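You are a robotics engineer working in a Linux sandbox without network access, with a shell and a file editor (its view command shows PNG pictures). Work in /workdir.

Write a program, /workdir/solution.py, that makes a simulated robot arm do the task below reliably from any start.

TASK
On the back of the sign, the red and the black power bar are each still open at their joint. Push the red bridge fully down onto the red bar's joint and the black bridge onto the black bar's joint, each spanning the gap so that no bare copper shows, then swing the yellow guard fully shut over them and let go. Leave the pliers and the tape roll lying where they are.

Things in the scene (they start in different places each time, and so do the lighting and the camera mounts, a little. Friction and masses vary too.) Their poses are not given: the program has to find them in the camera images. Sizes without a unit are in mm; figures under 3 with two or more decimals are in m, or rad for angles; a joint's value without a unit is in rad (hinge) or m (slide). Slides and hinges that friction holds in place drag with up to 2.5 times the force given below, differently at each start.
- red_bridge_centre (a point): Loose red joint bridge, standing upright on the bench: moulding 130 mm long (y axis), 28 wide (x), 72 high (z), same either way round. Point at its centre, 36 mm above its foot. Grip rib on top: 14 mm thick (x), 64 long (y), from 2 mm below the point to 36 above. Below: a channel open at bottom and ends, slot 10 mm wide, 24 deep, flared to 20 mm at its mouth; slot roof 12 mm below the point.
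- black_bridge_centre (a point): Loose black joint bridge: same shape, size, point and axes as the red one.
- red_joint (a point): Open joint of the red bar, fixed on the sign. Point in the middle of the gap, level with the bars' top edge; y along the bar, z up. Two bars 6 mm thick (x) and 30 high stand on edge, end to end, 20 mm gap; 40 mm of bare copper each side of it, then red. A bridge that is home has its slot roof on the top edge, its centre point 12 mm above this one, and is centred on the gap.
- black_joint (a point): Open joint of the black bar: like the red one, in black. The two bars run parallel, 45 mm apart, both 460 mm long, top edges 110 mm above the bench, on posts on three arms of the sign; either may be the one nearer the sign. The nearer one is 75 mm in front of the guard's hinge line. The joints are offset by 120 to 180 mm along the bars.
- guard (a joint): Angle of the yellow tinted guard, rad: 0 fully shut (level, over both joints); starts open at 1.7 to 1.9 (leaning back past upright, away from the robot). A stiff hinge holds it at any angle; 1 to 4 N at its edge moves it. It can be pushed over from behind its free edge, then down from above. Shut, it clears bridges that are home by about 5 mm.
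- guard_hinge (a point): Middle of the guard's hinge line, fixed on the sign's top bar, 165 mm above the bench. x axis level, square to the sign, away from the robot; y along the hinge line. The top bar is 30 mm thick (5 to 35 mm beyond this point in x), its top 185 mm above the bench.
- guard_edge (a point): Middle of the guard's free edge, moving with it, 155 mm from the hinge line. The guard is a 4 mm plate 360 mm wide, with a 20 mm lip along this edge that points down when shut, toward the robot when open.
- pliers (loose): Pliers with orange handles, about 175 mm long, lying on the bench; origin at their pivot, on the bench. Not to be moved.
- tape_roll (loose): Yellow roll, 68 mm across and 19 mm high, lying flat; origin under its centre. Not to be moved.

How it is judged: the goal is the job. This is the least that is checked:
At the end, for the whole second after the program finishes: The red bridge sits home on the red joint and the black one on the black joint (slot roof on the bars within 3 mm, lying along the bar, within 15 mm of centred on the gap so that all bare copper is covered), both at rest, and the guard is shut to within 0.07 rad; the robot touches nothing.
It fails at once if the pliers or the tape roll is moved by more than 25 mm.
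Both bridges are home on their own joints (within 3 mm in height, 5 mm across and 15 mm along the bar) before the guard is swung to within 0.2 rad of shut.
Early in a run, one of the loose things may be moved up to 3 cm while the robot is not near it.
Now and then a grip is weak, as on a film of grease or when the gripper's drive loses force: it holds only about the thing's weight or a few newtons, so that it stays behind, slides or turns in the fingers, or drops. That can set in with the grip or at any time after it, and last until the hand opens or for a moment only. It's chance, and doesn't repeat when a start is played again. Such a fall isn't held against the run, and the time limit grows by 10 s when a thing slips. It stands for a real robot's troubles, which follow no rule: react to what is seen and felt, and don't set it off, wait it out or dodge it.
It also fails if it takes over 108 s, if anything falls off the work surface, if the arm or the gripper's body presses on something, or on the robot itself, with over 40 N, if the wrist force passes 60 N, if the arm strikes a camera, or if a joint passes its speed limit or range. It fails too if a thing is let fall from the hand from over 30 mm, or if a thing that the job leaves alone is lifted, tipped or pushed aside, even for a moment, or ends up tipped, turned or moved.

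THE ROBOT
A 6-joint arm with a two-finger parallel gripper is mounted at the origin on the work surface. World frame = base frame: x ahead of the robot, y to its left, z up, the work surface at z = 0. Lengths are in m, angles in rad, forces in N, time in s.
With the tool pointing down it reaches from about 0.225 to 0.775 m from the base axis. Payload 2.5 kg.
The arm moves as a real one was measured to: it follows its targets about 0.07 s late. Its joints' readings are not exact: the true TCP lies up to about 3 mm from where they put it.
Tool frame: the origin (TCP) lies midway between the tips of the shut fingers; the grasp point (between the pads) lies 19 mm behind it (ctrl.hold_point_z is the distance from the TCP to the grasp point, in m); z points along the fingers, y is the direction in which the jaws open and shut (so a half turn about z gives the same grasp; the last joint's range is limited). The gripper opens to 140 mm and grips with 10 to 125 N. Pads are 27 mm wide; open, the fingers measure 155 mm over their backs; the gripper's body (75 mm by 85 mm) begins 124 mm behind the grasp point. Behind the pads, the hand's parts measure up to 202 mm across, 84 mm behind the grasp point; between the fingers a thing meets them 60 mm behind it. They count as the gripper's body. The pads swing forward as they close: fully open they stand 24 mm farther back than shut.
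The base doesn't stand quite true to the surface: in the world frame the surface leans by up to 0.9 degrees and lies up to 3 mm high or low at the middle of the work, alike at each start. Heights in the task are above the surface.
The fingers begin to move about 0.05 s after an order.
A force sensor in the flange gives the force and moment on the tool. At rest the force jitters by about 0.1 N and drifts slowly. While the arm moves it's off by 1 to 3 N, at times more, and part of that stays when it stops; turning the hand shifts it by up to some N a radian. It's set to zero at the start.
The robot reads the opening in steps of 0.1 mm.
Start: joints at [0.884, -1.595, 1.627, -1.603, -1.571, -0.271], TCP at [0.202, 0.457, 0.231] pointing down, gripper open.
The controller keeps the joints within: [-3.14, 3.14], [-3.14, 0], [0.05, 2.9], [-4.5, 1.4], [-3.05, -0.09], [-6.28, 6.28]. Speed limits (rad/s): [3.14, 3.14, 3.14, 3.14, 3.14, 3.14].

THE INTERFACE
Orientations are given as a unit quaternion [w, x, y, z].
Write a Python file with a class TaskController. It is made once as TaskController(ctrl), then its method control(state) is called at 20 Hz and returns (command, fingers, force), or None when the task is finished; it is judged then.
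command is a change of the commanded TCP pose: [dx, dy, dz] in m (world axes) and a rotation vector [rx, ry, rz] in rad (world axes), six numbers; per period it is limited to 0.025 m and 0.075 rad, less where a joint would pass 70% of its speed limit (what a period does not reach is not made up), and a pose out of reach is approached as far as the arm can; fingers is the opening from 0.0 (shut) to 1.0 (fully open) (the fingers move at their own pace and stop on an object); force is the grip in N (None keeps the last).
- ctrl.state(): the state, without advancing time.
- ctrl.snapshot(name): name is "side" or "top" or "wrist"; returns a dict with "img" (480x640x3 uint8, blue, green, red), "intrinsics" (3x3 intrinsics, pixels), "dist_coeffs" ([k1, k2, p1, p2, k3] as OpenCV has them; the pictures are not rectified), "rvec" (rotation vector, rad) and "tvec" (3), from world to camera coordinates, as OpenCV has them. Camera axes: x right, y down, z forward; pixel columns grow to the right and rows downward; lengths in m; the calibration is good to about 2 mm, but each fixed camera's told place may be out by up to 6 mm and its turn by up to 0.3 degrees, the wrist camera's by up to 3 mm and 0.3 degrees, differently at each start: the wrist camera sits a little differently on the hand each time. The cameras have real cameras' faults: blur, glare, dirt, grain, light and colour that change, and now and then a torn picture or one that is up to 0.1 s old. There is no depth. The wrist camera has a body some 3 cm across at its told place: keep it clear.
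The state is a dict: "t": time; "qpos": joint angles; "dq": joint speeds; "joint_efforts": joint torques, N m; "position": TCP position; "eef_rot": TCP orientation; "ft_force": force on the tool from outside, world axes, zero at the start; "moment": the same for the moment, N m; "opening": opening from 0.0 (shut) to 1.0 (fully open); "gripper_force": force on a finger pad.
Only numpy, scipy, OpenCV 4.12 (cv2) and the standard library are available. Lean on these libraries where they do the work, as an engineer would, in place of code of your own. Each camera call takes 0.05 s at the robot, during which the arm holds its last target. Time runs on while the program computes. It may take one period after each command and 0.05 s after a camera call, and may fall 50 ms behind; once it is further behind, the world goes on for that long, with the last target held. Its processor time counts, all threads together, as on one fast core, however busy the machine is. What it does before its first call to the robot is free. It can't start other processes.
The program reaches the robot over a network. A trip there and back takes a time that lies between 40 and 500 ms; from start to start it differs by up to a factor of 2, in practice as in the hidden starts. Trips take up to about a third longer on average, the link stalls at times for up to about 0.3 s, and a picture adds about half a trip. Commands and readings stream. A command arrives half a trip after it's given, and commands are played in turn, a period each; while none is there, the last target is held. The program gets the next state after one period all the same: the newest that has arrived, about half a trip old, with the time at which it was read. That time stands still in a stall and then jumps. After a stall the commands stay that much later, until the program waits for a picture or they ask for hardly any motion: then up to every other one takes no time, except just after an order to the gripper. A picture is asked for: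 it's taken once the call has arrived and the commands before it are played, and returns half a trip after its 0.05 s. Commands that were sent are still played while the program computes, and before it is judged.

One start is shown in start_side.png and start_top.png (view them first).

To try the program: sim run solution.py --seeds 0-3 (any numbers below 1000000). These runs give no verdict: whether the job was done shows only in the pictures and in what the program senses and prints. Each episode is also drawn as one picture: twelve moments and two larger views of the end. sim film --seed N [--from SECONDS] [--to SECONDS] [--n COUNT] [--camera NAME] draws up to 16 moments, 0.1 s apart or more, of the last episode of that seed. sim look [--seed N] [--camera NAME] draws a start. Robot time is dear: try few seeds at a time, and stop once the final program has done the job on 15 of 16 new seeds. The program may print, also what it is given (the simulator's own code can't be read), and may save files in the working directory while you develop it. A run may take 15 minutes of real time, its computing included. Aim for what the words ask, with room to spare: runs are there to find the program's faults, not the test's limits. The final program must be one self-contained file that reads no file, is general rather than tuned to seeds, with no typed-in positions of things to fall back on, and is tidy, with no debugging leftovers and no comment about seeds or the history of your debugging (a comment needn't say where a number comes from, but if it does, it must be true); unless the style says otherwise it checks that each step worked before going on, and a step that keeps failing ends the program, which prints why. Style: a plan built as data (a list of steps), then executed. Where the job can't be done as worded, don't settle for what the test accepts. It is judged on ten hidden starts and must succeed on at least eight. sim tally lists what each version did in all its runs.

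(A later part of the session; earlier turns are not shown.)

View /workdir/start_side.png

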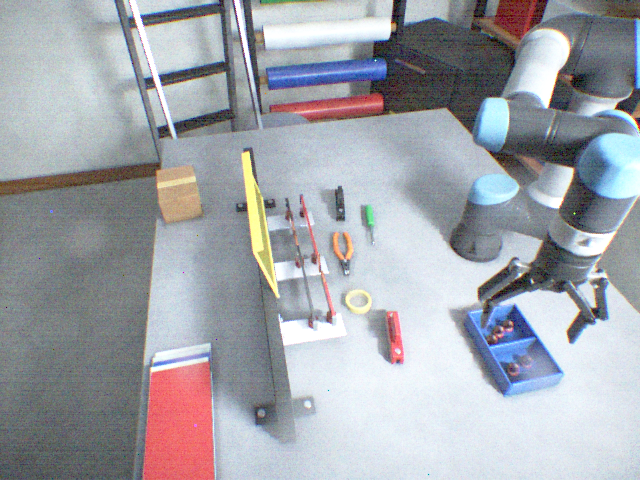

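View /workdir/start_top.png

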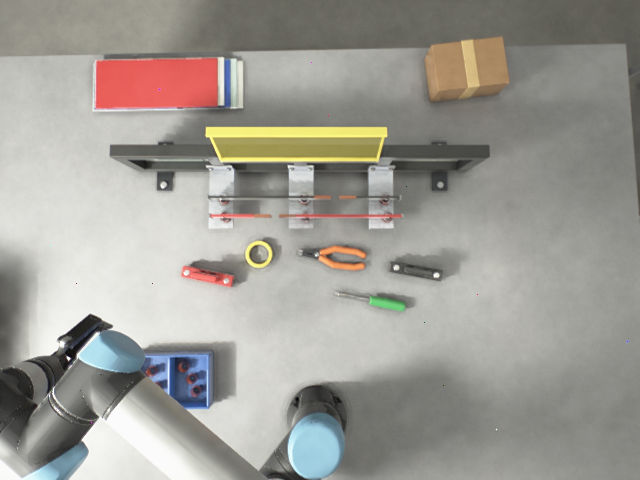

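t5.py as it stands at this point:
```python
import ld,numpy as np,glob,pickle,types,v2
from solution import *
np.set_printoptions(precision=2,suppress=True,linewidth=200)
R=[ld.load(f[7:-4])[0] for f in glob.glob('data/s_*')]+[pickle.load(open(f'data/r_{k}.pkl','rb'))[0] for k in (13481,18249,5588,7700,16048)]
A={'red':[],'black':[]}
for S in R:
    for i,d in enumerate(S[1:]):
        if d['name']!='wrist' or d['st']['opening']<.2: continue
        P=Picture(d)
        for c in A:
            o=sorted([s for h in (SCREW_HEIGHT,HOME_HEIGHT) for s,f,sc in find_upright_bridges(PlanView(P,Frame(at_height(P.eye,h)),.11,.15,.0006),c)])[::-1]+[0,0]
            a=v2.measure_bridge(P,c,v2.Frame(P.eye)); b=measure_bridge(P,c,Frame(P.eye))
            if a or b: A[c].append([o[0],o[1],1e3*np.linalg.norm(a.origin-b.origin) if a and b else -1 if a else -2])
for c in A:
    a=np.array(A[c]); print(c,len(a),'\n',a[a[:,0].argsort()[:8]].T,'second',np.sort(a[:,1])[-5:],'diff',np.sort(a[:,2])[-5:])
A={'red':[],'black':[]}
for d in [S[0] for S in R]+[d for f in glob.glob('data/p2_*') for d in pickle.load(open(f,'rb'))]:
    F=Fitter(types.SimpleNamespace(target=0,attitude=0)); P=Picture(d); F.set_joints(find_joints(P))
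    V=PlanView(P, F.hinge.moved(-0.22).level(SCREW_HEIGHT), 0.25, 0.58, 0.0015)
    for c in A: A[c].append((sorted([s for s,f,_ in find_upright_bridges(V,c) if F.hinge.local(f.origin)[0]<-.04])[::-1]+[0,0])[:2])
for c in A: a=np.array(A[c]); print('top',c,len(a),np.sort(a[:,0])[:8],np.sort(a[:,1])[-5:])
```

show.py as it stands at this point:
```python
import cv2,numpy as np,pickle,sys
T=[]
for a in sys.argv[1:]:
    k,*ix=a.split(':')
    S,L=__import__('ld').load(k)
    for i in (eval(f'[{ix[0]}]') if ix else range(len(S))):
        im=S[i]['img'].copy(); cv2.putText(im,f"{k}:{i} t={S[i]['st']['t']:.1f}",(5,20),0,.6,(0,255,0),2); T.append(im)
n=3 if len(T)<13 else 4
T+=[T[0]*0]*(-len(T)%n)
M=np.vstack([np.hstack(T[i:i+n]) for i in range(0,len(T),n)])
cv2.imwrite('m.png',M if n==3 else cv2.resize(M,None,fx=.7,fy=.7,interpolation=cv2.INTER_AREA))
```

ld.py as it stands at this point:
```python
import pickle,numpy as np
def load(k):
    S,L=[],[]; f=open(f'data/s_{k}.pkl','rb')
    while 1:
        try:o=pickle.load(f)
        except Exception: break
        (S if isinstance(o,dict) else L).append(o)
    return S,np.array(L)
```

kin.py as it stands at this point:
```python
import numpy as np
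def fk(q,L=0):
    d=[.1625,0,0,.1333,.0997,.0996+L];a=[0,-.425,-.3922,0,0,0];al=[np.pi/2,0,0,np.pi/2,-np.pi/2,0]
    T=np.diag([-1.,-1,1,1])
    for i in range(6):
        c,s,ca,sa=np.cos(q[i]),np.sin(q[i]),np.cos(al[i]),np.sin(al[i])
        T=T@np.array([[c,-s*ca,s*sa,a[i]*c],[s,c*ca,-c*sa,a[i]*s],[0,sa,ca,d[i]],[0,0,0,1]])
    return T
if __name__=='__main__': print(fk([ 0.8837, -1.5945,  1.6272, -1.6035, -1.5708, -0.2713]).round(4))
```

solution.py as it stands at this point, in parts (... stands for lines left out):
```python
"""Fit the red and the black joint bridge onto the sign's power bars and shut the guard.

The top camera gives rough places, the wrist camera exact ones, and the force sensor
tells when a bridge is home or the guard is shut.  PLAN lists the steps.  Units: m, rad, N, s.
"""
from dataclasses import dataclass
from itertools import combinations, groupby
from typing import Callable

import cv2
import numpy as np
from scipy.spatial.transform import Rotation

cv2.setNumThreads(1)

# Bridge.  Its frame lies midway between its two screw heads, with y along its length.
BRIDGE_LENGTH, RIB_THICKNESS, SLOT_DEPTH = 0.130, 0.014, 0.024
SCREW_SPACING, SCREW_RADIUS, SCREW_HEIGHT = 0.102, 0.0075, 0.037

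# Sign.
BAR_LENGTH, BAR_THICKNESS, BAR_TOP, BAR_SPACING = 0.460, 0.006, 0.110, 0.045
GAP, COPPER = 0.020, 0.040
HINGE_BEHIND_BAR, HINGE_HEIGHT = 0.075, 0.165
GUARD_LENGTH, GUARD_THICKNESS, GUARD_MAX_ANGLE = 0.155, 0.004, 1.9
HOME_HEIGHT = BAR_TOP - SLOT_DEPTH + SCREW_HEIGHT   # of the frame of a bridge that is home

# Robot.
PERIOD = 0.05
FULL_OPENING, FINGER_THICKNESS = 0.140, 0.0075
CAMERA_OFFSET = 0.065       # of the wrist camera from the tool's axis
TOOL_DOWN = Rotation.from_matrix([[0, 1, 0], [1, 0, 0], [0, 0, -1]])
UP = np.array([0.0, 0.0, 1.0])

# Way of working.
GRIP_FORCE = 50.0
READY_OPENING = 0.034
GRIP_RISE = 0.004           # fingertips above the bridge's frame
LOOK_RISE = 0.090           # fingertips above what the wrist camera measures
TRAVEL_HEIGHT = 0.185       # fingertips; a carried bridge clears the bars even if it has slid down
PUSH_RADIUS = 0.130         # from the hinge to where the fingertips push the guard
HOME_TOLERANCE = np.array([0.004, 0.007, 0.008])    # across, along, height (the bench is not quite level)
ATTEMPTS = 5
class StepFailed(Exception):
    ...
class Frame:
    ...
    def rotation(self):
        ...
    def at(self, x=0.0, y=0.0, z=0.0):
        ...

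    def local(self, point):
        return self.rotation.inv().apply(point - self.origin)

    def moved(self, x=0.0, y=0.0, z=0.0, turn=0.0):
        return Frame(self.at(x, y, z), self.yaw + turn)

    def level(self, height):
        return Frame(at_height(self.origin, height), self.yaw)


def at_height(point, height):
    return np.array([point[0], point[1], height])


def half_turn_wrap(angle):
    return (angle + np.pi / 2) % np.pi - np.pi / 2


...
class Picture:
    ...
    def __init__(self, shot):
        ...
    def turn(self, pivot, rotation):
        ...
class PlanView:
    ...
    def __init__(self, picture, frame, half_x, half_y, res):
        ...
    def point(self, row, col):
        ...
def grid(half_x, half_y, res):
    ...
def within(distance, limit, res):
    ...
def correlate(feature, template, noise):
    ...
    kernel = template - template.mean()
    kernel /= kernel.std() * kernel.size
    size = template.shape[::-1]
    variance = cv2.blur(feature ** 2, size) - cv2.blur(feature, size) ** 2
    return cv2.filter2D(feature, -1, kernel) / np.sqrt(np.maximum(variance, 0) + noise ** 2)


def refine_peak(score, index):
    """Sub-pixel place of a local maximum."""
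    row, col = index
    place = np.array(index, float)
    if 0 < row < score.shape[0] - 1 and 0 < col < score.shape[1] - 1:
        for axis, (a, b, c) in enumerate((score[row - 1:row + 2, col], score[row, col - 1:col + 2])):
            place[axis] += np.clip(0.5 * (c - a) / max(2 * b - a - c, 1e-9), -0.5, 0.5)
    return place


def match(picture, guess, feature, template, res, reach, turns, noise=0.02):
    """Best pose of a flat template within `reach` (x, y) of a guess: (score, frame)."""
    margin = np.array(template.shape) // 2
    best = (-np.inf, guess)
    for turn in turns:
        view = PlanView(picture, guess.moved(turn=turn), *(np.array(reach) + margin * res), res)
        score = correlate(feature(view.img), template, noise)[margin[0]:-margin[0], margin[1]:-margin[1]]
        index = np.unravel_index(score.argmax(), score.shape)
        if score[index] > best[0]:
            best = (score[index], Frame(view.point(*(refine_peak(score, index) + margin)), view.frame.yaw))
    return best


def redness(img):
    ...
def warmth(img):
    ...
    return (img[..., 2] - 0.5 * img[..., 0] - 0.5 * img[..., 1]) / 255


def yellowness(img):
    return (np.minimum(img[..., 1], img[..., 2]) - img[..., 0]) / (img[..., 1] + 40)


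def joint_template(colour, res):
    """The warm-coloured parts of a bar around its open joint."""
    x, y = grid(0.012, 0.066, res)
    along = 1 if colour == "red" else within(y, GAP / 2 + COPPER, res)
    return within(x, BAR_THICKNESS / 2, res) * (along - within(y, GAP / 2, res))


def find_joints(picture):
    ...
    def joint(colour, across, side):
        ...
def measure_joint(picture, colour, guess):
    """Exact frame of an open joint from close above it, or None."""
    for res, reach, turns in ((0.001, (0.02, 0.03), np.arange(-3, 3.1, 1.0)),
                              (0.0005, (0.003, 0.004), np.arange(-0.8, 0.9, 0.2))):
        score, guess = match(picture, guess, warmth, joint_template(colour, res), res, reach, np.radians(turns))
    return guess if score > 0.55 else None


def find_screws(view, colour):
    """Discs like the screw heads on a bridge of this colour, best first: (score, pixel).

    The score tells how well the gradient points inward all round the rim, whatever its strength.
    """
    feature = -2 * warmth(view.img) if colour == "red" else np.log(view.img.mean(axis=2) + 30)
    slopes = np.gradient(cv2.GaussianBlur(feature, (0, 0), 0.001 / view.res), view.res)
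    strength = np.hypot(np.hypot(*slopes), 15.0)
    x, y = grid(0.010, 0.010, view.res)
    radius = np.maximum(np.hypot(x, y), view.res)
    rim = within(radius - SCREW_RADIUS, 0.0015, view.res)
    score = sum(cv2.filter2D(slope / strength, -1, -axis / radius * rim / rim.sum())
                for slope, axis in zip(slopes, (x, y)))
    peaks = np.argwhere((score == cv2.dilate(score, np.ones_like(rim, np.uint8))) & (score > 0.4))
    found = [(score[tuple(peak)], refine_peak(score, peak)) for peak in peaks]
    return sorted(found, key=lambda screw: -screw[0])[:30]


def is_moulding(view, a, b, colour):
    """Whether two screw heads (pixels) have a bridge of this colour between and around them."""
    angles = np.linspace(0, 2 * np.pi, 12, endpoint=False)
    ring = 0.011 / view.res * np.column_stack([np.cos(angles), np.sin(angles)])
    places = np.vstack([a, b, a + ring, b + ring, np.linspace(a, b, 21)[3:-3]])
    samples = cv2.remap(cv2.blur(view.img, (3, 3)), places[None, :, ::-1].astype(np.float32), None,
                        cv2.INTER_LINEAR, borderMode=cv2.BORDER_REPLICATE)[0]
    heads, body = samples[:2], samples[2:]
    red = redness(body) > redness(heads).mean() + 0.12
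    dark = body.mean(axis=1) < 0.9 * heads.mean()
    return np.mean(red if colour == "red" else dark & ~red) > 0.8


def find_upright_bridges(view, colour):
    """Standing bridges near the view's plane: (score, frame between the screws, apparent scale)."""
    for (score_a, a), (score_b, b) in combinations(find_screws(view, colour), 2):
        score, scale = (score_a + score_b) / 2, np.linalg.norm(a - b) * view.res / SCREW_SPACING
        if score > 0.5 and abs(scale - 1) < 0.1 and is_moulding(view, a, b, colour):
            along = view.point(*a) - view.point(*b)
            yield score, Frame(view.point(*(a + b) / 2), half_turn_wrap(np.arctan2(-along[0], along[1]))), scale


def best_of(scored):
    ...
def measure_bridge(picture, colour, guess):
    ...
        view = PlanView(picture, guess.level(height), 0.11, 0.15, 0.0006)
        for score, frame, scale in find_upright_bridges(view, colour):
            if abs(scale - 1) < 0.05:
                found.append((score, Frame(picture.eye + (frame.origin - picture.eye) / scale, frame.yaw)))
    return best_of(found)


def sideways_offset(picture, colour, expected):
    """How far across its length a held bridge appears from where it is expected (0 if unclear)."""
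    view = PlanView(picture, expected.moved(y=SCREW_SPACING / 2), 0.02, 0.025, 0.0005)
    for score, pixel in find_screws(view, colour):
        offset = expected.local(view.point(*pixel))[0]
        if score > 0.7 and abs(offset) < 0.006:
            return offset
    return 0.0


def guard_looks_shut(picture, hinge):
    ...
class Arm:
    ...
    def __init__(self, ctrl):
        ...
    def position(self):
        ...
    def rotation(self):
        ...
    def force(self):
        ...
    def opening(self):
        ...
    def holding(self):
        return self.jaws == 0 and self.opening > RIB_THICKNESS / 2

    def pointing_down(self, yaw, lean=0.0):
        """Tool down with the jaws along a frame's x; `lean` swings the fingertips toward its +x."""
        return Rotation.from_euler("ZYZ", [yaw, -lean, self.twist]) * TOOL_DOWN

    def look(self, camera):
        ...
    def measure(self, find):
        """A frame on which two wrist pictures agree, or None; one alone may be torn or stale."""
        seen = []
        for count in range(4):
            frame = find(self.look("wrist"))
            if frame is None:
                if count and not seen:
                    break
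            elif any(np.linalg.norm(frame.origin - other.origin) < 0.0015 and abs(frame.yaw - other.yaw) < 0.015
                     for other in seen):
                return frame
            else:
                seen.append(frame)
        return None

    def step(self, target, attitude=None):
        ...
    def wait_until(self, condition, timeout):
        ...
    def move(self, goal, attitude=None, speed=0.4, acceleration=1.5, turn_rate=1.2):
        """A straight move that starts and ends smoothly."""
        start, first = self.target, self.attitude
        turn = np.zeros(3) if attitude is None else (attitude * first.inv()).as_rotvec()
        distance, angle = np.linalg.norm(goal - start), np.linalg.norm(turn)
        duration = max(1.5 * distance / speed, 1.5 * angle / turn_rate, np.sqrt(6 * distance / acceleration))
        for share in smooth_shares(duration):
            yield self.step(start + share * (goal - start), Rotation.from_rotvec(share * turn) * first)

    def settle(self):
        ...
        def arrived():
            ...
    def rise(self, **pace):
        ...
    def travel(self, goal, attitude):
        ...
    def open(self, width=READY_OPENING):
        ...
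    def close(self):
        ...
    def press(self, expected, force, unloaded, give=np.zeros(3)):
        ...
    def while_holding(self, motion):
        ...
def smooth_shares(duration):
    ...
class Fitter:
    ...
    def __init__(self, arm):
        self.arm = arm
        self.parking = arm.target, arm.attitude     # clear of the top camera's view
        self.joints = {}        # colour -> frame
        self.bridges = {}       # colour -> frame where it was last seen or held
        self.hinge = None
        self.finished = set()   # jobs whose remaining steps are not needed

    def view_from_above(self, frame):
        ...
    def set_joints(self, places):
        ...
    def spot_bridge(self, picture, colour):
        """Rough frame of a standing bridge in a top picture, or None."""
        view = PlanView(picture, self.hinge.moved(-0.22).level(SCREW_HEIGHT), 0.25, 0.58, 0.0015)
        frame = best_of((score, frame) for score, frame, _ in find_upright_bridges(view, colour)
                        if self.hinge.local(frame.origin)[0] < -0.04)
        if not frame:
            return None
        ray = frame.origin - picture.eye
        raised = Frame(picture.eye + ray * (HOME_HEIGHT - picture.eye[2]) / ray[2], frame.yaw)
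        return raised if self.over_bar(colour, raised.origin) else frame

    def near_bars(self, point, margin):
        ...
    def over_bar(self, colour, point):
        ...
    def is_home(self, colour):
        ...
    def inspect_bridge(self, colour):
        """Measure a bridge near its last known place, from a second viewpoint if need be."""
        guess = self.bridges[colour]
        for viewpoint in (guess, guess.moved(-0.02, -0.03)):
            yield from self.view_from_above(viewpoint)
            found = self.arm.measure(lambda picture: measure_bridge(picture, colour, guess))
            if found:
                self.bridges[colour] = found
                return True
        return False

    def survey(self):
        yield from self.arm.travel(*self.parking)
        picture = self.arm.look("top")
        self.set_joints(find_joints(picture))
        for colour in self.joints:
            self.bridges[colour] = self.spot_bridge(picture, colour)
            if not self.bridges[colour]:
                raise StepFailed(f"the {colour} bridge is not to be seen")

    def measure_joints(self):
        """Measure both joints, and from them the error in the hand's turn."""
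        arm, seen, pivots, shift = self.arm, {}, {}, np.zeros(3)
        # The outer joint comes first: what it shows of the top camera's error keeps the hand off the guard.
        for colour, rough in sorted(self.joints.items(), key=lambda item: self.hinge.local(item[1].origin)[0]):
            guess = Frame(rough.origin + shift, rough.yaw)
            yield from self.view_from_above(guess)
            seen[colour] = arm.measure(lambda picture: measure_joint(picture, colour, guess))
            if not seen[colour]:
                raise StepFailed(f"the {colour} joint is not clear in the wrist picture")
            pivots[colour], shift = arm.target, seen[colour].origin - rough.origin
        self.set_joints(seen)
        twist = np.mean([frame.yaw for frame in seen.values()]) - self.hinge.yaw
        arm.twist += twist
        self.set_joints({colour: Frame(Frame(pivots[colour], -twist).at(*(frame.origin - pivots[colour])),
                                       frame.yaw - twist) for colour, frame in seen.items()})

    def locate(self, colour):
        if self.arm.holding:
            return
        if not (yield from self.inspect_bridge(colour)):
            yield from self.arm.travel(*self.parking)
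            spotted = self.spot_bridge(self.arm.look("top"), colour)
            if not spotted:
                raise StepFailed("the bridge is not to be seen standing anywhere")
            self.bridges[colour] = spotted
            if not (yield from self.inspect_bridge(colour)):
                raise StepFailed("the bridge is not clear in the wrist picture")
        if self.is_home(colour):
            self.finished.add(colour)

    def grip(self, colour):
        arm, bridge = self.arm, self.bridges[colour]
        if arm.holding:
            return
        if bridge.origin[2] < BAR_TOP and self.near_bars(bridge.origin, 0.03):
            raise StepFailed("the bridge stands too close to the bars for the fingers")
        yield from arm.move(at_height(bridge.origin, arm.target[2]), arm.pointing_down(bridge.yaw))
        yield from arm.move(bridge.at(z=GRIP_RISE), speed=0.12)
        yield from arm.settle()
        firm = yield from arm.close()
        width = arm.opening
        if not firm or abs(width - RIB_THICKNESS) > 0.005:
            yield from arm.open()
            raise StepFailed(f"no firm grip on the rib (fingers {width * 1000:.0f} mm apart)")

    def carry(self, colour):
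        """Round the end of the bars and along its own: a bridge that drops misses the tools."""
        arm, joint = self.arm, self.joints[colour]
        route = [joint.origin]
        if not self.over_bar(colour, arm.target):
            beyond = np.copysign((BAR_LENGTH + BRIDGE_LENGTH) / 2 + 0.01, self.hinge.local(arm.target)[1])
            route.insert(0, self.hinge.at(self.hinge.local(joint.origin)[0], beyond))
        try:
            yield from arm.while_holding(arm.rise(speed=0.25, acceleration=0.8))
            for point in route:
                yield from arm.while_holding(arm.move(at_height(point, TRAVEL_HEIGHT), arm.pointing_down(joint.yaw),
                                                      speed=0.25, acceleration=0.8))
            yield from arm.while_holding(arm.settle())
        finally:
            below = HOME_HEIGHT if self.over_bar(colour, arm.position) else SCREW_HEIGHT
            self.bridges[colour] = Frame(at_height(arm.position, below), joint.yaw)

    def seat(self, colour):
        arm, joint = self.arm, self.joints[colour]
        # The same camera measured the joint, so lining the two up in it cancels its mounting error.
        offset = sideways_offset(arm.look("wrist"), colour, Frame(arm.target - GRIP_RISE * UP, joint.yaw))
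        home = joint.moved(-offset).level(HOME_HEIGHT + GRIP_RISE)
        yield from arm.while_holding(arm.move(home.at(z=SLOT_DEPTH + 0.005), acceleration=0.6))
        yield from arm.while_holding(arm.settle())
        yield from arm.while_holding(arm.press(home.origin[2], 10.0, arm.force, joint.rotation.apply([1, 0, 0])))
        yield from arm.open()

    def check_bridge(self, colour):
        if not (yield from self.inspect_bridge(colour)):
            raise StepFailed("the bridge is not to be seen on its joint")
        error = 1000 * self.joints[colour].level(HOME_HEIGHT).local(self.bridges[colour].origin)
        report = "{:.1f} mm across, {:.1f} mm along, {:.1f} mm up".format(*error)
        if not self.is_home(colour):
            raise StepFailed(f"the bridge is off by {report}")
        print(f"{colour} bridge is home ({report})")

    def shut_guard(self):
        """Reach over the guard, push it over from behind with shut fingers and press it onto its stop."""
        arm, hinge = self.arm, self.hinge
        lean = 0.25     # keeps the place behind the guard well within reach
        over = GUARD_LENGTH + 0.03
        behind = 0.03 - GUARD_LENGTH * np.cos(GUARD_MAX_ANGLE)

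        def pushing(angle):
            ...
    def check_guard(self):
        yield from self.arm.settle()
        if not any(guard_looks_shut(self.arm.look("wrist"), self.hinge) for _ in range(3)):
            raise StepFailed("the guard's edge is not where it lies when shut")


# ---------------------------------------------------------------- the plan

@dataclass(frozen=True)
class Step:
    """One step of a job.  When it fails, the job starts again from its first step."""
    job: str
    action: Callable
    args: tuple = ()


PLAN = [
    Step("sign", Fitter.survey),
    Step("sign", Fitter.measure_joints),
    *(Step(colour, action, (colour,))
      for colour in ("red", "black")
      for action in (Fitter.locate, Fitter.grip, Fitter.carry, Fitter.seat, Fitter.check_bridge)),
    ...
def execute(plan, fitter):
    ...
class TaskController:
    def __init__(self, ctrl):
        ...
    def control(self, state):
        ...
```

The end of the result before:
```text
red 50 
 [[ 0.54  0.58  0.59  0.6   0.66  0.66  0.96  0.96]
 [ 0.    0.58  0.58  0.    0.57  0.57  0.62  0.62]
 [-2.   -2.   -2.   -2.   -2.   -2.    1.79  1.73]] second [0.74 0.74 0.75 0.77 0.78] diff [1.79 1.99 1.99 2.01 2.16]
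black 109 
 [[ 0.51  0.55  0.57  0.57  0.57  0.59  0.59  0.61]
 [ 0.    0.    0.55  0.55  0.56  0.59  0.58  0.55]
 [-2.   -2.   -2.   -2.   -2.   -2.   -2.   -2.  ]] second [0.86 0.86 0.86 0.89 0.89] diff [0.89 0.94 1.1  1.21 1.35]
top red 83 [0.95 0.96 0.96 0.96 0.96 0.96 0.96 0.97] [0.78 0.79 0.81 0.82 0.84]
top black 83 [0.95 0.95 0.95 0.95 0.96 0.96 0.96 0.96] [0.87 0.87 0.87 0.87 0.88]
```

```bash
cd /workdir; python3 - <<'E'
s=open('solution.py').read()
a=s.index('def find_screws'); b=s.index("def is_moulding")
s=s[:a]+'''def roundness(feature, res):
    """How well the gradient points inward all round a screw head's rim, whatever its strength."""
    slopes = np.gradient(cv2.GaussianBlur(feature, (0, 0), 0.001 / res), res)
    strength = np.hypot(np.hypot(*slopes), 15.0)
    x, y = grid(0.010, 0.010, res)
    radius = np.maximum(np.hypot(x, y), res)
    rim = within(radius - SCREW_RADIUS, 0.0015, res)
    return sum(cv2.filter2D(slope / strength, -1, -axis / radius * rim / rim.sum())
               for slope, axis in zip(slopes, (x, y)))


def find_screws(view, colour):
    """Discs like the screw heads on a bridge of this colour, best first: (score, pixel)."""
    feature = -2 * warmth(view.img) if colour == "red" else np.log(view.img.mean(axis=2) + 30)
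    disc = within(np.hypot(*grid(0.011, 0.011, view.res)), SCREW_RADIUS, view.res)
    fit, score = correlate(feature, disc, 0.05), roundness(feature, view.res)
    peaks = np.argwhere((fit == cv2.dilate(fit, np.ones_like(disc, np.uint8))) & (fit > 0.5) & (score > 0.75))
    found = [((score[tuple(peak)] + fit[tuple(peak)]) / 2, refine_peak(fit, peak)) for peak in peaks]
    return sorted(found, key=lambda screw: -screw[0])


'''+s[b:]
s=s.replace("if score > 0.5 and","if score > 0.8 and")
s=s.replace("    for score, pixel in find_screws(view, colour):","    for _, pixel in find_screws(view, colour):").replace("if score > 0.7 and abs(offset)","if abs(offset)")
open('solution.py','w').write(s)
E
python3 t5.py
cat > inj.py <<'E'

# test only: lose the bridge once, a set time after a grip
_TC2=TaskController
class TaskController(_TC2):
    n=0
    def control(s,st):
        r=super().control(st)
        if r is None: return r
        if not hasattr(s,'at'): s.at=int(np.random.default_rng().uniform(LO,HI)*20); print('drop after',s.at/20)
        if s.arm.holding or s.n>=s.at: s.n+=1
        if s.at<=s.n<s.at+4: return r[0],0.13,r[2]
        return r
E
(cat solution.py log.py; echo "LO,HI=1.0,4.0"; cat inj.py) > dev_drop.py; sim run dev_drop.py --seeds 12-15 | grep -v drawn
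```

```text
red 44 
 [[0.89 0.89 0.92 0.92 0.93 0.93 0.93 0.93]
 [0.   0.   0.   0.   0.   0.   0.   0.  ]
 [0.   0.   0.   0.   0.   0.   0.   0.  ]] second [0. 0. 0. 0. 0.] diff [0. 0. 0. 0. 0.]
black 44 
 [[0.87 0.88 0.89 0.89 0.9  0.9  0.9  0.91]
 [0.   0.   0.   0.   0.   0.   0.   0.  ]
 [0.   0.   0.   0.   0.   0.   0.   0.  ]] second [0.   0.   0.   0.81 0.82] diff [0. 0. 0. 0. 0.]
top red 83 [0.89 0.9  0.9  0.91 0.91 0.91 0.91 0.91] [0. 0. 0. 0. 0.]
top black 83 [0.9  0.9  0.9  0.91 0.91 0.91 0.91 0.91] [0.   0.83 0.83 0.84 0.84]
seed 12: ran (41.65 s, 1.38 s of it while the program computed)
  peaks (forces smoothed over 0.04 s; joint_speed as a share of its limit): {'wrist_N': 5.05, 'joint_speed': 0.43}
  printed:
    drop after 1.2
    key 8666
    11.1 s: red, carry: the bridge slipped out of the fingers
    17.6 s: red, locate: the bridge is not to be seen standing anywhere
    24.8 s: red, locate: the bridge is not to be seen standing anywhere
    32.4 s: red, locate: the bridge is not to be seen standing anywhere
    40.0 s: red, locate: the bridge is not to be seen standing anywhere
    Stopping after 5 attempts. red, locate: the bridge is not to be seen standing anywhere
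seed 13: ran (39.51 s, 1.38 s of it while the program computed)
  peaks (forces smoothed over 0.04 s; joint_speed as a share of its limit): {'wrist_N': 2.72, 'joint_speed': 0.39}
  printed:
    drop after 1.95
    key 11207
    12.2 s: red, carry: the bridge slipped out of the fingers
    17.8 s: red, locate: the bridge is not to be seen standing anywhere
    24.7 s: red, locate: the bridge is not to be seen standing anywhere
    31.3 s: red, locate: the bridge is not to be seen standing anywhere
    37.9 s: red, locate: the bridge is not to be seen standing anywhere
    Stopping after 5 attempts. red, locate: the bridge is not to be seen standing anywhere
seed 14: ran (57.78 s, 0.9 s of it while the program computed)
  peaks (forces smoothed over 0.04 s; joint_speed as a share of its limit): {'wrist_N': 26.39, 'joint_speed': 0.41}
  printed:
    drop after 1.15
    key 17428
    12.3 s: red, carry: the bridge slipped out of the fingers
    red bridge is home (0.9 mm across, 0.4 mm along, -0.9 mm up)
    black bridge is home (0.9 mm across, -0.4 mm along, -0.2 mm up)
    guard is on its stop (-0.1 mm from level)
    Both bridges are home and the guard is shut.
seed 15: ran (40.68 s, 1.37 s of it while the program computed)
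  peaks (forces smoothed over 0.04 s; joint_speed as a share of its limit): {'wrist_N': 6.49, 'joint_speed': 0.44}
  printed:
    drop after 1.0
    key 8478
    11.5 s: red, carry: the bridge slipped out of the fingers
    17.8 s: red, locate: the bridge is not to be seen standing anywhere
    24.7 s: red, locate: the bridge is not to be seen standing anywhere
    31.8 s: red, locate: the bridge is not to be seen standing anywhere
    39.0 s: red, locate: the bridge is not to be seen standing anywhere
    Stopping after 5 attempts. red, locate: the bridge is not to be seen standing anywhere
4 run
```

```bash
cd /workdir; python3 show.py 8666:7,9,11 11207:7,9,11 8478:7,9,11; for k in 8666 11207 8478; do cp data/s_$k.pkl data/s_lie$k.pkl; done
```

View /workdir/m.png

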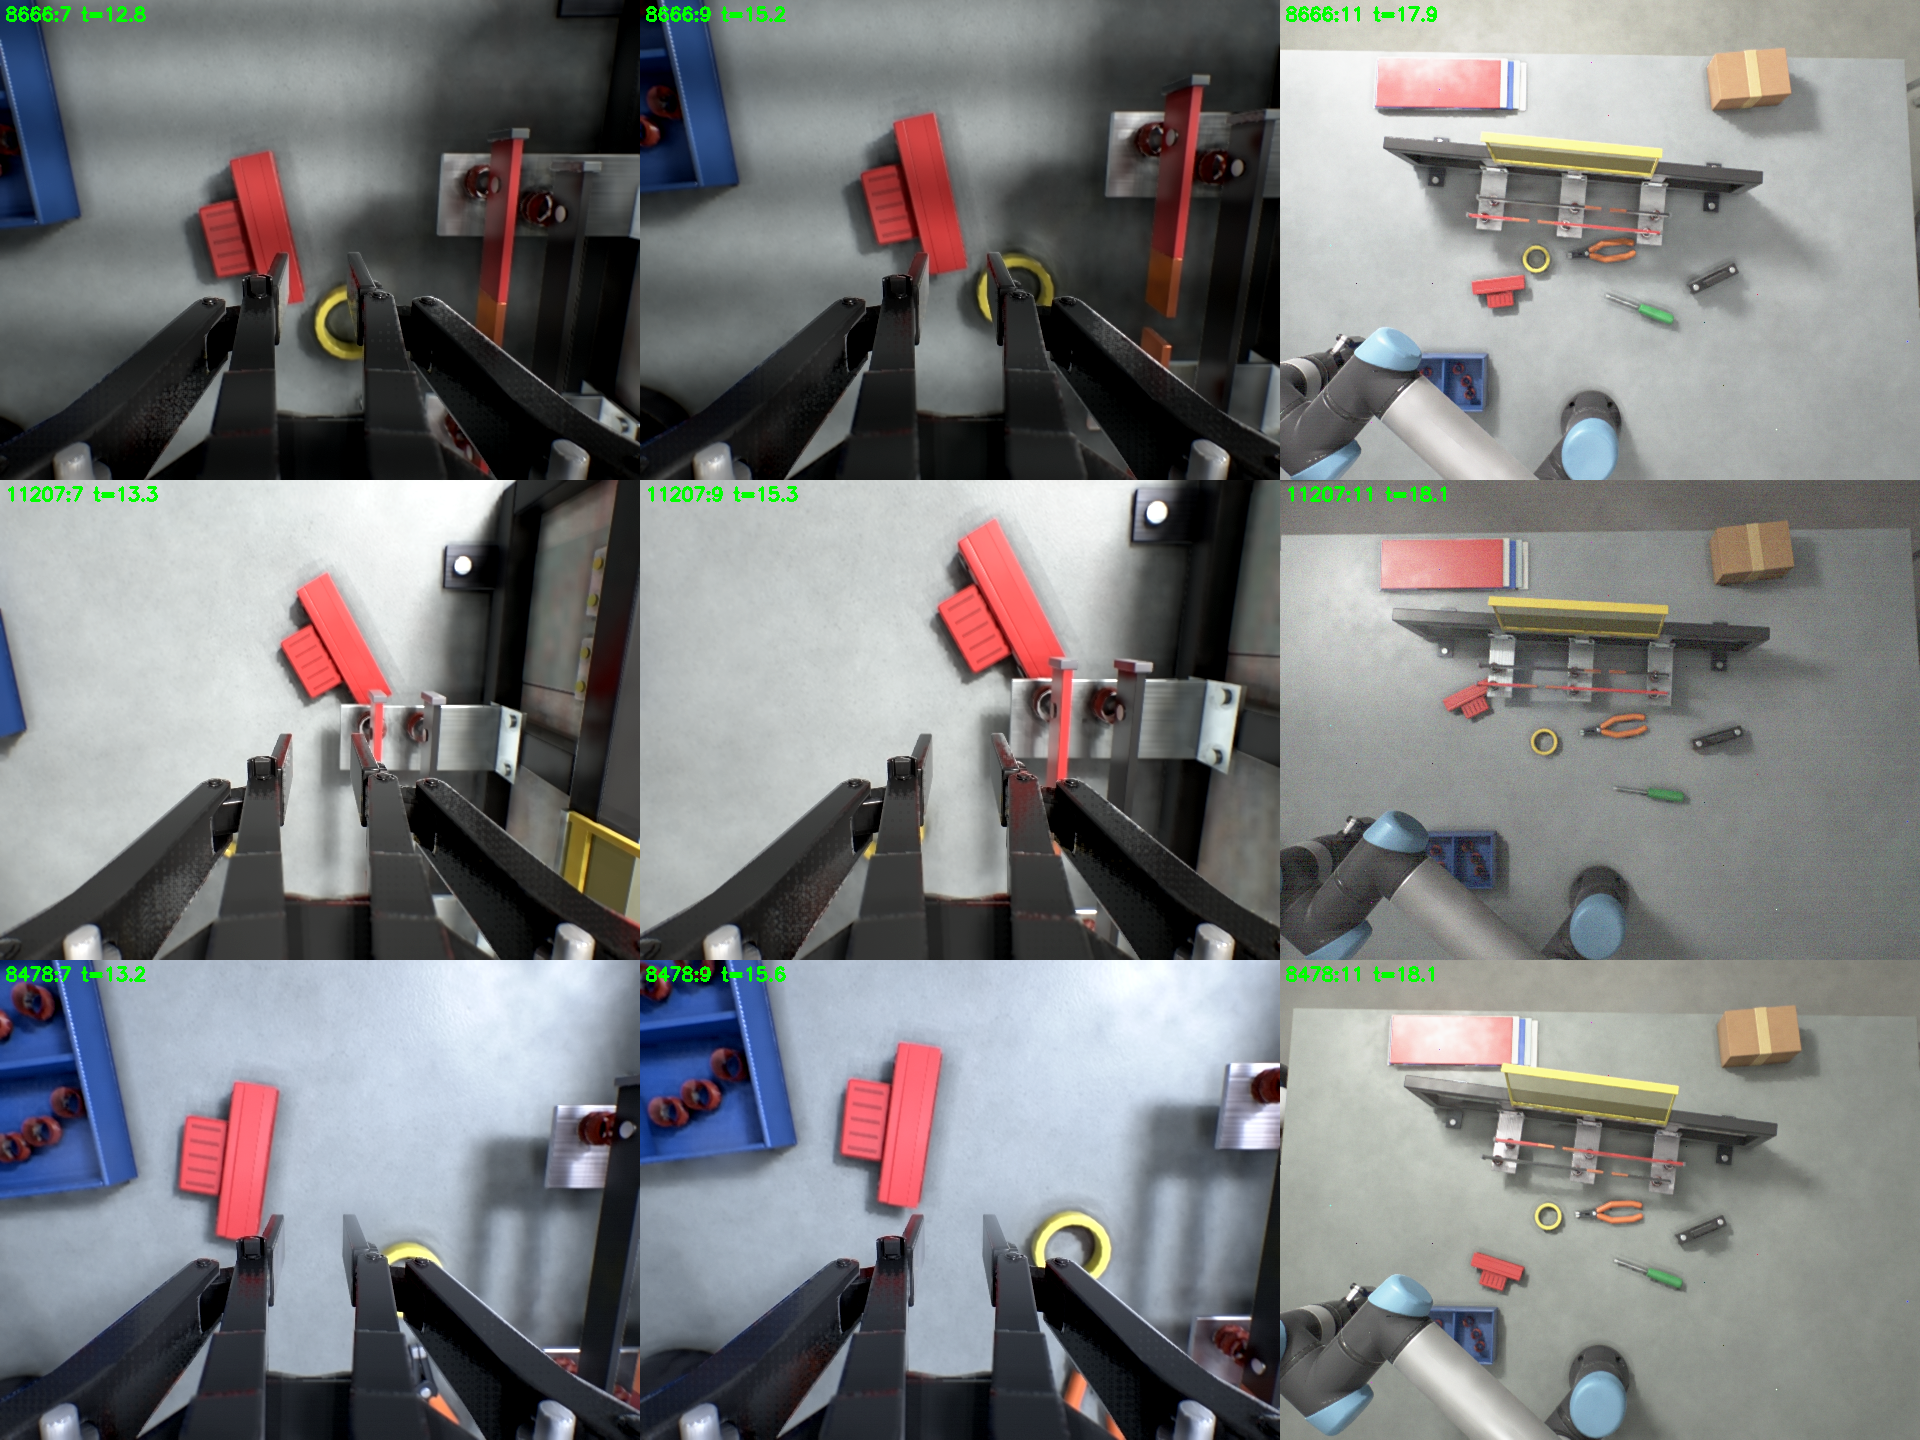

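```bash
cd /workdir; cp solution.py v3.py; python3 - <<'E'
s=open('solution.py').read()
# generic outline score
a=s.index('def roundness'); b=s.index("def find_screws")
s=s[:a]+s[b:]
s=s.replace('''def refine_peak''','''def outline_fit(feature, template, res):
    """How well the gradients point inward all along the template's outline, whatever their strength."""
    slopes, normals = (np.gradient(cv2.GaussianBlur(img, (0, 0), 0.001 / res), res) for img in (feature, template))
    strength = np.hypot(np.hypot(*slopes), 15.0)
    agreement = sum(cv2.filter2D(slope / strength, -1, normal) for slope, normal in zip(slopes, normals))
    return agreement / np.hypot(*normals).sum()


def refine_peak''')
s=s.replace('''    feature = -2 * warmth(view.img) if colour == "red" else np.log(view.img.mean(axis=2) + 30)
''','''    feature = -MOULDING[colour](view.img)
''').replace("correlate(feature, disc, 0.05), roundness(feature, view.res)","correlate(feature, disc, 0.05), outline_fit(feature, disc, view.res)")
s=s.replace('''def joint_template''','''def darkness(img):
    return -np.log(img.mean(axis=2) + 30)


MOULDING = {"red": lambda img: 2 * warmth(img), "black": darkness}     # high on a bridge of that colour


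def joint_template''')
s=s.replace("reach, turns, noise=0.02):","reach, turns, by_outline=False):")
s=s.replace('''        score = correlate(feature(view.img), template, noise)[margin[0]:-margin[0], margin[1]:-margin[1]]
''','''        values = feature(view.img)
        score = correlate(values, template, 0.02)
        if by_outline:
            score = (score + 2 * outline_fit(values, template, res)) / 3
        score = score[margin[0]:-margin[0], margin[1]:-margin[1]]
''')
s=s.replace('''def sideways_offset''','''def measure_fallen_bridge(picture, colour, guess, reach):
    """Frame of a bridge lying on its side (at the middle of its rib, x toward its foot), or None."""
    guess = guess.level(BRIDGE_WIDTH - 0.004)
    for res, turns in ((0.003, np.arange(0, 360, 7.5)), (0.001, np.arange(-6, 6.1, 1.5))):
        x, y = grid(BRIDGE_HEIGHT / 2 + 0.012, BRIDGE_LENGTH / 2 + 0.012, res)
        shape = (within(x + RIB_RISE, RIB_HEIGHT / 2, res) * within(y, RIB_LENGTH / 2, res)
                 + within(x - RIB_HEIGHT / 2, RIB_RISE, res) * within(y, BRIDGE_LENGTH / 2, res))
        score, guess = match(picture, guess, MOULDING[colour], shape, res, (reach, reach), np.radians(turns), True)
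        reach = 2 * res
    SC.append(score)
    return guess.moved(-RIB_RISE) if score > 0.6 else None


SC=[]
def sideways_offset''')
s=s.replace('''BRIDGE_LENGTH, RIB_THICKNESS, SLOT_DEPTH = 0.130, 0.014, 0.024
''','''BRIDGE_LENGTH, BRIDGE_WIDTH, BRIDGE_HEIGHT, SLOT_DEPTH = 0.130, 0.028, 0.072, 0.024
RIB_LENGTH, RIB_THICKNESS, RIB_HEIGHT = 0.064, 0.014, 0.038
RIB_RISE = (BRIDGE_HEIGHT - RIB_HEIGHT) / 2     # middle of the rib above the middle of the bridge
''')
open('solution.py','w').write(s)
E
python3 t5.py | cut -c1-170; cat > t6.py <<'E'
import ld,glob,time,solution
from solution import *
np.set_printoptions(precision=4,suppress=True,linewidth=200)
for k in ('lie8666','lie11207','lie8478'):
    S,L=ld.load(k)
    for i in (7,9):
        P=Picture(S[i]); t=time.time(); print(k,measure_fallen_bridge(P,'red',Frame(P.eye),.12),SC[-1],time.time()-t)
for c in ('red','black'):
    SC.clear()
    for k in (551,1675,33451,11177,'lie11207'):
        for d in ld.load(k)[0][1:15:2]: P=Picture(d); measure_fallen_bridge(P,c,Frame(P.eye),.12)
    print(c,np.sort(SC)[-10:])
from kin import fk
from scipy.optimize import least_squares
def frames(q):
    T=fk(q,.2438); R=T[:3,:3]@np.array([[0,1,0],[-1,0,0],[0,0,1.]]); return T[:3,3],R
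def ik(p,R,q):
    def r(q): a,b=frames(q); return np.r_[a-p,(Rotation.from_matrix(b)*R.inv()).as_rotvec()*.3]
    o=least_squares(r,q); return o.x,np.abs(o.fun).max()
print(frames([ 0.8837, -1.5945,  1.6272, -1.6035, -1.5708, -0.2713])[1])
def test(p,dirn,lean):
    q=np.array([0.,-1.7,1.9,-1.77,-1.57,-1.57])
    for l in np.linspace(0,lean,8):
        q,e=ik(np.array(p),Rotation.from_euler('ZYZ',[dirn,l,-dirn],degrees=True)*TOOL_DOWN,q)
    print(p,'hand toward',dirn,lean,q.round(2),round(e,4))
for y in (.31,-.31):
    for l in (45,60,75): test((.33,y,.05),np.sign(y)*80,l)
    for p,d in (((.30,y*.8,0),180),((.30,y*.8,0),-150*np.sign(y)),((.45,y,0),0)):
        for l in (30,45): test(p,d,l)
E
python3 t6.py
```

```text
red 62 
 [[0.89 0.89 0.92 0.92 0.93 0.93 0.93 0.93]
 [0.   0.   0.   0.   0.   0.   0.   0.  ]
 [0.   0.   0.   0.   0.   0.   0.   0.  ]] second [0. 0. 0. 0. 0.] diff [0. 0. 0. 0. 0.]
black 48 
 [[0.85 0.85 0.86 0.86 0.87 0.87 0.87 0.89]
 [0.   0.   0.   0.   0.   0.   0.   0.  ]
 [0.   0.   0.   0.   0.   0.   0.   0.  ]] second [0.  0.  0.  0.8 0.8] diff [0. 0. 0. 0. 0.]
top red 90 [0.87 0.89 0.89 0.89 0.89 0.89 0.89 0.9 ] [0. 0. 0. 0. 0.]
top black 90 [0.88 0.88 0.88 0.89 0.89 0.89 0.89 0.9 ] [0.   0.   0.   0.   0.84]
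lie8666 Frame(origin=array([0.3048, 0.229 , 0.024 ]), yaw=np.float64(0.15707963267948966)) 0.8488752 0.24712371826171875
lie8666 Frame(origin=array([0.3038, 0.2292, 0.024 ]), yaw=np.float64(0.15707963267948966)) 0.96492624 0.23051667213439941
lie11207 Frame(origin=array([0.4851, 0.3161, 0.024 ]), yaw=np.float64(0.4712388980384689)) 0.9461848 0.23074722290039062
lie11207 Frame(origin=array([0.4848, 0.3165, 0.024 ]), yaw=np.float64(0.4974188368183839)) 0.90923053 0.22784948348999023
lie8478 Frame(origin=array([0.2337, 0.2691, 0.024 ]), yaw=np.float64(6.021385919380437)) 0.96214485 0.2087547779083252
lie8478 Frame(origin=array([0.2326, 0.2693, 0.024 ]), yaw=np.float64(6.021385919380437)) 0.9758396 0.20495009422302246
red [0.5699 0.5724 0.5869 0.5894 0.5924 0.5944 0.6166 0.9092 0.9461 0.9462]
black [0.6081 0.6152 0.6157 0.6215 0.6292 0.6297 0.6388 0.6401 0.6492 0.6545]
[[ 0.4039  0.9148  0.    ]
 [ 0.9148 -0.4039  0.    ]
 [ 0.      0.     -1.    ]]
(0.33, 0.31, 0.05) hand toward 80.0 45 [ 0.77 -1.03  1.48 -1.34 -2.   -0.64] 0.0
(0.33, 0.31, 0.05) hand toward 80.0 60 [ 0.82 -0.82  1.26 -1.05 -2.06 -0.49] 0.0
(0.33, 0.31, 0.05) hand toward 80.0 75 [ 0.84 -0.6   1.05 -0.75 -2.1  -0.33] 0.0
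(0.3, 0.248, 0) hand toward 180 30 [ 0.6  -1.71  2.7  -3.01 -1.86 -1.04] 0.0
(0.3, 0.248, 0) hand toward 180 45 [ 0.79 -1.34  2.81 -3.66 -2.1  -0.95] 0.0
(0.3, 0.248, 0) hand toward -150.0 30 [ 0.18 -1.93  2.84 -2.98 -1.4  -1.35] 0.0
(0.3, 0.248, 0) hand toward -150.0 45 [-0.24 -2.42  3.14 -2.92 -1.04 -1.65] 0.0057
(0.45, 0.31, 0) hand toward 0 30 [ 0.27 -0.97  1.41 -1.5  -1.44 -1.34] 0.0
(0.45, 0.31, 0) hand toward 0 45 [ 0.24 -0.75  1.12 -1.17 -1.4  -1.4 ] 0.0
(0.33, -0.31, 0.05) hand toward -80.0 45 [-1.18 -1.02  1.45 -1.23 -1.42 -2.81] 0.0
(0.33, -0.31, 0.05) hand toward -80.0 60 [-1.19 -0.81  1.24 -0.96 -1.4  -2.87] 0.0
(0.33, -0.31, 0.05) hand toward -80.0 75 [-1.2  -0.6   1.03 -0.7  -1.38 -2.92] 0.0
(0.3, -0.248, 0) hand toward 180 30 [-1.59 -1.92  2.66 -2.3  -1.05 -3.16] 0.0
(0.3, -0.248, 0) hand toward 180 45 [-1.9  -1.91  2.74 -2.09 -0.84 -3.59] 0.0
(0.3, -0.248, 0) hand toward 150.0 30 [-1.46 -2.06  2.83 -2.67 -1.15 -2.97] 0.0
(0.3, -0.248, 0) hand toward 150.0 45 [-1.99 -2.87  2.98 -1.79 -0.79 -3.52] 0.0
(0.45, -0.31, 0) hand toward 0 30 [-0.66 -0.97  1.43 -1.6  -1.88 -2.16] 0.0
(0.45, -0.31, 0) hand toward 0 45 [-0.6  -0.76  1.15 -1.27 -1.98 -2.02] 0.0
```

```bash
cd /workdir; python3 - <<'E'
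s=open('solution.py').read()
s=s.replace("    SC.append(score)\n","").replace("SC=[]\n","").replace("if score > 0.6 else None","if score > 0.72 else None")
s=s.replace('''        distance, angle = np.linalg.norm(goal - start)''','''        if abs(turn[2]) > 0.3 and np.hypot(*turn[:2]) < 0.05 and abs(self.state["qpos"][5] - turn[2]) > WRIST_RANGE:
            turn *= 1 - 2 * np.pi / np.linalg.norm(turn)    # the other way round
        distance, angle = np.linalg.norm(goal - start)''')
s=s.replace('''FULL_OPENING, FINGER_THICKNESS = 0.140, 0.0075
CAMERA_OFFSET = 0.065       # of the wrist camera from the tool's axis
''','''FULL_OPENING, FINGER_THICKNESS, PAD_WIDTH = 0.140, 0.0075, 0.027
CAMERA_OFFSET, CAMERA_BEHIND = 0.065, 0.224     # wrist camera: from the tool's axis, behind the TCP
WRIST_BEHIND = 0.344        # from the TCP back to the wrist's second joint
WRIST_RANGE = 5.0           # the last joint is kept within this, well short of its limit
''')
s=s.replace('''        return self.jaws == 0 and self.opening > RIB_THICKNESS / 2
''','''        return self.jaws == 0 and self.opening > RIB_THICKNESS / 2

    @property
    def holding_rib(self):
        return self.jaws == 0 and abs(self.opening - RIB_THICKNESS) < 0.005
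''')
s=s.replace('''        self.hinge = None
''','''        self.stands = {}        # colour -> frame where it first stood
        self.fallen = None      # frame of the bridge being fitted, while it lies on its side
        self.hinge = None
''')
s=s.replace('''                self.bridges[colour] = found
                return True
        return False
''','''                self.bridges[colour] = found
                self.stands.setdefault(colour, found)
                return True
        return False

    def inspect_fallen_bridge(self, colour):
        """Look for a bridge on its side near its last known place, then measure it from straight above."""
        found = self.bridges[colour]
        for reach in (0.15, 0.03):
            guess = Frame(found.origin, self.hinge.yaw)
            yield from self.view_from_above(guess.moved(y=-0.025).level(HOME_HEIGHT))
            found = self.arm.measure(lambda picture: measure_fallen_bridge(picture, colour, guess, reach))
            if not found:
                return False
        self.fallen, self.bridges[colour] = found, Frame(found.origin, self.hinge.yaw).level(SCREW_HEIGHT)
        return True

    def hand_fits(self, position, attitude):
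        """Whether the half-open hand and its camera stay clear of the sign and of the robot's base."""
        outline = np.linspace([PAD_WIDTH / 2, 0.055, 0], [0.04, 0.085, -0.12], 7)
        outline = np.vstack([outline, np.linspace([0.04, 0.085, -0.12], [0.05, 0.05, -WRIST_BEHIND], 9)])
        points = np.vstack([outline * [x, y, 1] for x in (-1, 1) for y in (-1, 0, 1)]
                           + [[CAMERA_OFFSET + 0.03, 0, -CAMERA_BEHIND + z] for z in (-0.03, 0.03)])
        x, y, z = self.hinge.level(0).local(position + attitude.apply(points)).T
        inside = any(np.any((x > front) & (np.abs(y) < half_width) & (z < top)) for front, half_width, top in KEEP_OUT)
        return not inside and np.hypot(*(position - WRIST_BEHIND * attitude.apply(UP))[:2]) > 0.26

    def fallen_grip(self, side):
        """A leaning grip across the ends of the fallen bridge's rib: (position, attitude without the lean, lean)."""
        for lean, quarter in product(np.radians([30, 15]), (-side, side)):
            position = self.fallen.level(0).at(RIB_HEIGHT / 2 - 0.006 - PAD_WIDTH / 2 * np.cos(lean))
            upright = self.arm.pointing_down(self.fallen.yaw + quarter * np.pi / 2)
            if self.hand_fits(position, self.fallen.pitch(-lean) * upright):
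                return position, upright, lean
        raise StepFailed("the bridge lies where the hand cannot get at it")
''')
s=s.replace('''    def level(self, height):
        return Frame(at_height(self.origin, height), self.yaw)
''','''    def level(self, height):
        return Frame(at_height(self.origin, height), self.yaw)

    def pitch(self, angle):
        """The rotation about this frame's y axis that turns its x axis downward."""
        return Rotation.from_rotvec(self.rotation.apply([0, angle, 0]))
''')
s=s.replace('''   # of the frame of a bridge that is home
''','''   # of the frame of a bridge that is home
# Boxes around the bars, the fitted bridges, the sign and the open guard: (front x, half width, top).
KEEP_OUT = ((-0.145, 0.235, 0.115), (-0.135, 0.160, 0.165), (-0.010, 0.520, 0.195), (-0.015, 0.190, 0.330))
''')
a=s.index("    def locate(self"); b=s.index("    def grip(self")
s=s[:a]+'''    def locate(self, colour):
        """Find the bridge: standing where it was, lying near there, or standing elsewhere."""
        self.fallen = None
        if self.arm.holding_rib:
            return
        if not (yield from self.inspect_bridge(colour)):
            if colour in self.stands and (yield from self.inspect_fallen_bridge(colour)):
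                return
            yield from self.arm.travel(*self.parking)
            self.bridges[colour] = self.spot_bridge(self.arm.look("top"), colour)
            if not (yield from self.inspect_bridge(colour)):
                raise StepFailed("the bridge is not clear in the wrist picture")
        if self.is_home(colour):
            print(f"{colour} bridge is home")
            self.finished.add(colour)

    def stand_up(self, colour):
        """Pick up a fallen bridge, turn it a quarter turn and set it down near where it first stood."""
        if not self.fallen:
            return
        arm, fallen, stand = self.arm, self.fallen, self.stands[colour]
        bench, side = stand.origin[2] - SCREW_HEIGHT, np.sign(self.hinge.local(stand.origin)[1])
        position, upright, lean = self.fallen_grip(side)
        wide = RIB_LENGTH + 0.024

        arm.jaws = wide
        yield from arm.move(at_height(position, TRAVEL_HEIGHT), upright, turn_rate=1.4)
        yield from arm.move(at_height(position, bench + 0.06), fallen.pitch(-lean) * upright, turn_rate=0.8)
        yield from arm.move(at_height(position, bench + 0.010), speed=0.1)
        yield from arm.settle()
        touch = yield from arm.press(bench - 0.003, 5.0, arm.force)
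        yield from arm.move(at_height(position, touch + 0.008))     # the pads swing forward as they close
        yield from arm.settle()
        if not (yield from arm.close()) or abs(arm.opening - RIB_LENGTH) > 0.006:
            yield from arm.open(wide)
            raise StepFailed("no firm grip on the ends of the rib")

        # The hand ends up leaning along this frame's x, out to the side where the bench is free.
        spot = Frame(stand.origin, self.hinge.yaw).moved(-0.04, side * 0.03, turn=side * np.radians(75))
        upright = Rotation.from_euler("z", spot.yaw - fallen.yaw) * upright
        standing = bench + BRIDGE_HEIGHT - RIB_HEIGHT / 2 - fallen.local(position)[0]

        def turn_and_set_down():
            if self.near_bars(fallen.origin, 0.09):     # first out from under the sign's arms
                outward = np.sign(self.hinge.local(fallen.origin)[1])
                yield from arm.move(Frame(arm.target, self.hinge.yaw).at(-0.04, outward * 0.04, 0.004), speed=0.1)
            yield from arm.rise()
            yield from arm.move(arm.target, arm.attitude if lean == 0 else fallen.pitch(lean) * arm.attitude)
            yield from arm.move(at_height(spot.origin, TRAVEL_HEIGHT), upright, turn_rate=1.4)
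            yield from arm.move(at_height(spot.origin, standing + 0.03), spot.pitch(np.pi / 2 - lean) * upright,
                                turn_rate=0.9)
            yield from arm.move(at_height(spot.origin, standing + 0.008), speed=0.08)
            yield from arm.settle()
            yield from arm.press(standing, 7.0, arm.force)

        try:
            yield from arm.while_holding(turn_and_set_down())
        finally:
            self.bridges[colour] = Frame(arm.position, spot.yaw).level(SCREW_HEIGHT)
        yield from arm.open(wide)
        yield from arm.move(arm.target + 0.05 * UP)
        yield from arm.move(at_height(arm.target, TRAVEL_HEIGHT), upright)
        if not (yield from self.inspect_bridge(colour)):
            raise StepFailed("the bridge did not stay standing")
        print(f"{colour} bridge had fallen over and stands again")

'''.replace("arm.attitude if lean == 0 else ","")+s[b:]
s=s.replace('''        if arm.holding:
            return
        if bridge''','''        if arm.holding_rib:
            return
        if bridge''').replace("if not firm or abs(width - RIB_THICKNESS) > 0.005:","if not (firm and arm.holding_rib):")
s=s.replace('''in a top picture, or None."""''','''in a top picture."""''').replace('''        if not frame:
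            return None
        ray''','''        if not frame:
            raise StepFailed(f"the {colour} bridge is not to be seen")
        ray''')
s=s.replace('''        for colour in self.joints:
            self.bridges[colour] = self.spot_bridge(picture, colour)
            if not self.bridges[colour]:
                raise StepFailed(f"the {colour} bridge is not to be seen")
''','''        self.bridges = {colour: self.spot_bridge(picture, colour) for colour in self.joints}
''')
s=s.replace("(Fitter.locate, Fitter.grip,","(Fitter.locate, Fitter.stand_up, Fitter.grip,").replace("combinations, groupby","combinations, groupby, product").replace("abs(frame.yaw - other.yaw) < 0.015","abs(frame.yaw - other.yaw) < 0.03")
s=s.replace("abs(frame.yaw - other.yaw) < 0.03","abs(np.sin(frame.yaw - other.yaw)) < 0.03")
open('solution.py','w').write(s)
s=open('inj.py').read()
s=s.replace("if s.arm.holding or s.n>=s.at","if (s.arm.holding and st['t']>T0) or s.n>=s.at")
open('inj.py','w').write(s)
E
(cat solution.py log.py; echo "LO,HI,T0=1.0,2.2,0"; cat inj.py) > dev_drop.py; sim run dev_drop.py --seeds 12,13;  (cat solution.py log.py; echo "LO,HI,T0=1.0,2.2,24"; cat inj.py) > dev_drop.py; sim run dev_drop.py --seeds 15,16,1
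```

```text
seed 12: ran (80.62 s, 1.93 s of it while the program computed)
  peaks (forces smoothed over 0.04 s; joint_speed as a share of its limit): {'wrist_N': 48.95, 'joint_speed': 0.51}
  printed:
    drop after 1.15
    key 8666
    11.1 s: red, carry: the bridge slipped out of the fingers
    red bridge had fallen over and stands again
    red bridge is home (1.2 mm across, 0.4 mm along, 0.9 mm up)
    black bridge is home (1.0 mm across, 0.0 mm along, 1.5 mm up)
    guard is on its stop (0.4 mm from level)
    Both bridges are home and the guard is shut.
seed 13: ran (44.2 s, 4.66 s of it while the program computed)
  peaks (forces smoothed over 0.04 s; joint_speed as a share of its limit): {'wrist_N': 2.71, 'joint_speed': 0.39}
  printed:
    drop after 1.05
    key 11207
    11.2 s: red, carry: the bridge slipped out of the fingers
    19.1 s: red, stand_up: the bridge lies where the hand cannot get at it
    26.9 s: red, stand_up: the bridge lies where the hand cannot get at it
    34.5 s: red, stand_up: the bridge lies where the hand cannot get at it
    42.0 s: red, stand_up: the bridge lies where the hand cannot get at it
    Stopping after 5 attempts. red, stand_up: the bridge lies where the hand cannot get at it
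seed 12 drawn, picture: /workdir/pics/film_46_12.png
seed 13 drawn, picture: /workdir/pics/film_46_13.png
2 run
seed 15: ran (81.49 s, 4.65 s of it while the program computed)
  peaks (forces smoothed over 0.04 s; joint_speed as a share of its limit): {'wrist_N': 23.05, 'joint_speed': 0.43}
  printed:
    drop after 2.0
    key 8478
    red bridge is home (1.1 mm across, -0.3 mm along, 1.3 mm up)
    28.6 s: black, carry: the bridge slipped out of the fingers
    44.0 s: black, locate: the bridge is not clear in the wrist picture
    57.6 s: black, locate: the bridge is not clear in the wrist picture
    71.3 s: black, locate: the bridge is not clear in the wrist picture
    79.8 s: black, locate: the black bridge is not to be seen
    Stopping after 5 attempts. black, locate: the black bridge is not to be seen
seed 16: ran (82.98 s, 5.39 s of it while the program computed)
  peaks (forces smoothed over 0.04 s; joint_speed as a share of its limit): {'wrist_N': 25.14, 'joint_speed': 0.6}
  printed:
    drop after 1.55
    key 20474
    red bridge is home (1.6 mm across, -0.5 mm along, 1.0 mm up)
    26.9 s: black, carry: the bridge slipped out of the fingers
    38.9 s: black, locate: the black bridge is not to be seen
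    53.7 s: black, locate: the black bridge is not to be seen
    68.6 s: black, locate: the black bridge is not to be seen
    81.3 s: black, locate: the black bridge is not to be seen
    Stopping after 5 attempts. black, locate: the black bridge is not to be seen
seed 1: ran (62.55 s, 3.87 s of it while the program computed)
  peaks (forces smoothed over 0.04 s; joint_speed as a share of its limit): {'wrist_N': 27.46, 'joint_speed': 0.45}
  printed:
    drop after 1.85
    key 13481
    red bridge is home (1.6 mm across, -0.1 mm along, -1.0 mm up)
    30.2 s: black, carry: the bridge slipped out of the fingers
    37.0 s: black, locate: the black bridge is not to be seen
    45.0 s: black, locate: the black bridge is not to be seen
    52.8 s: black, locate: the black bridge is not to be seen
    60.8 s: black, locate: the black bridge is not to be seen
    Stopping after 5 attempts. black, locate: the black bridge is not to be seen
seed 1 drawn, picture: /workdir/pics/film_49_1.png
seed 15 drawn, picture: /workdir/pics/film_49_15.png
seed 16 drawn, picture: /workdir/pics/film_49_16.png
3 run
```

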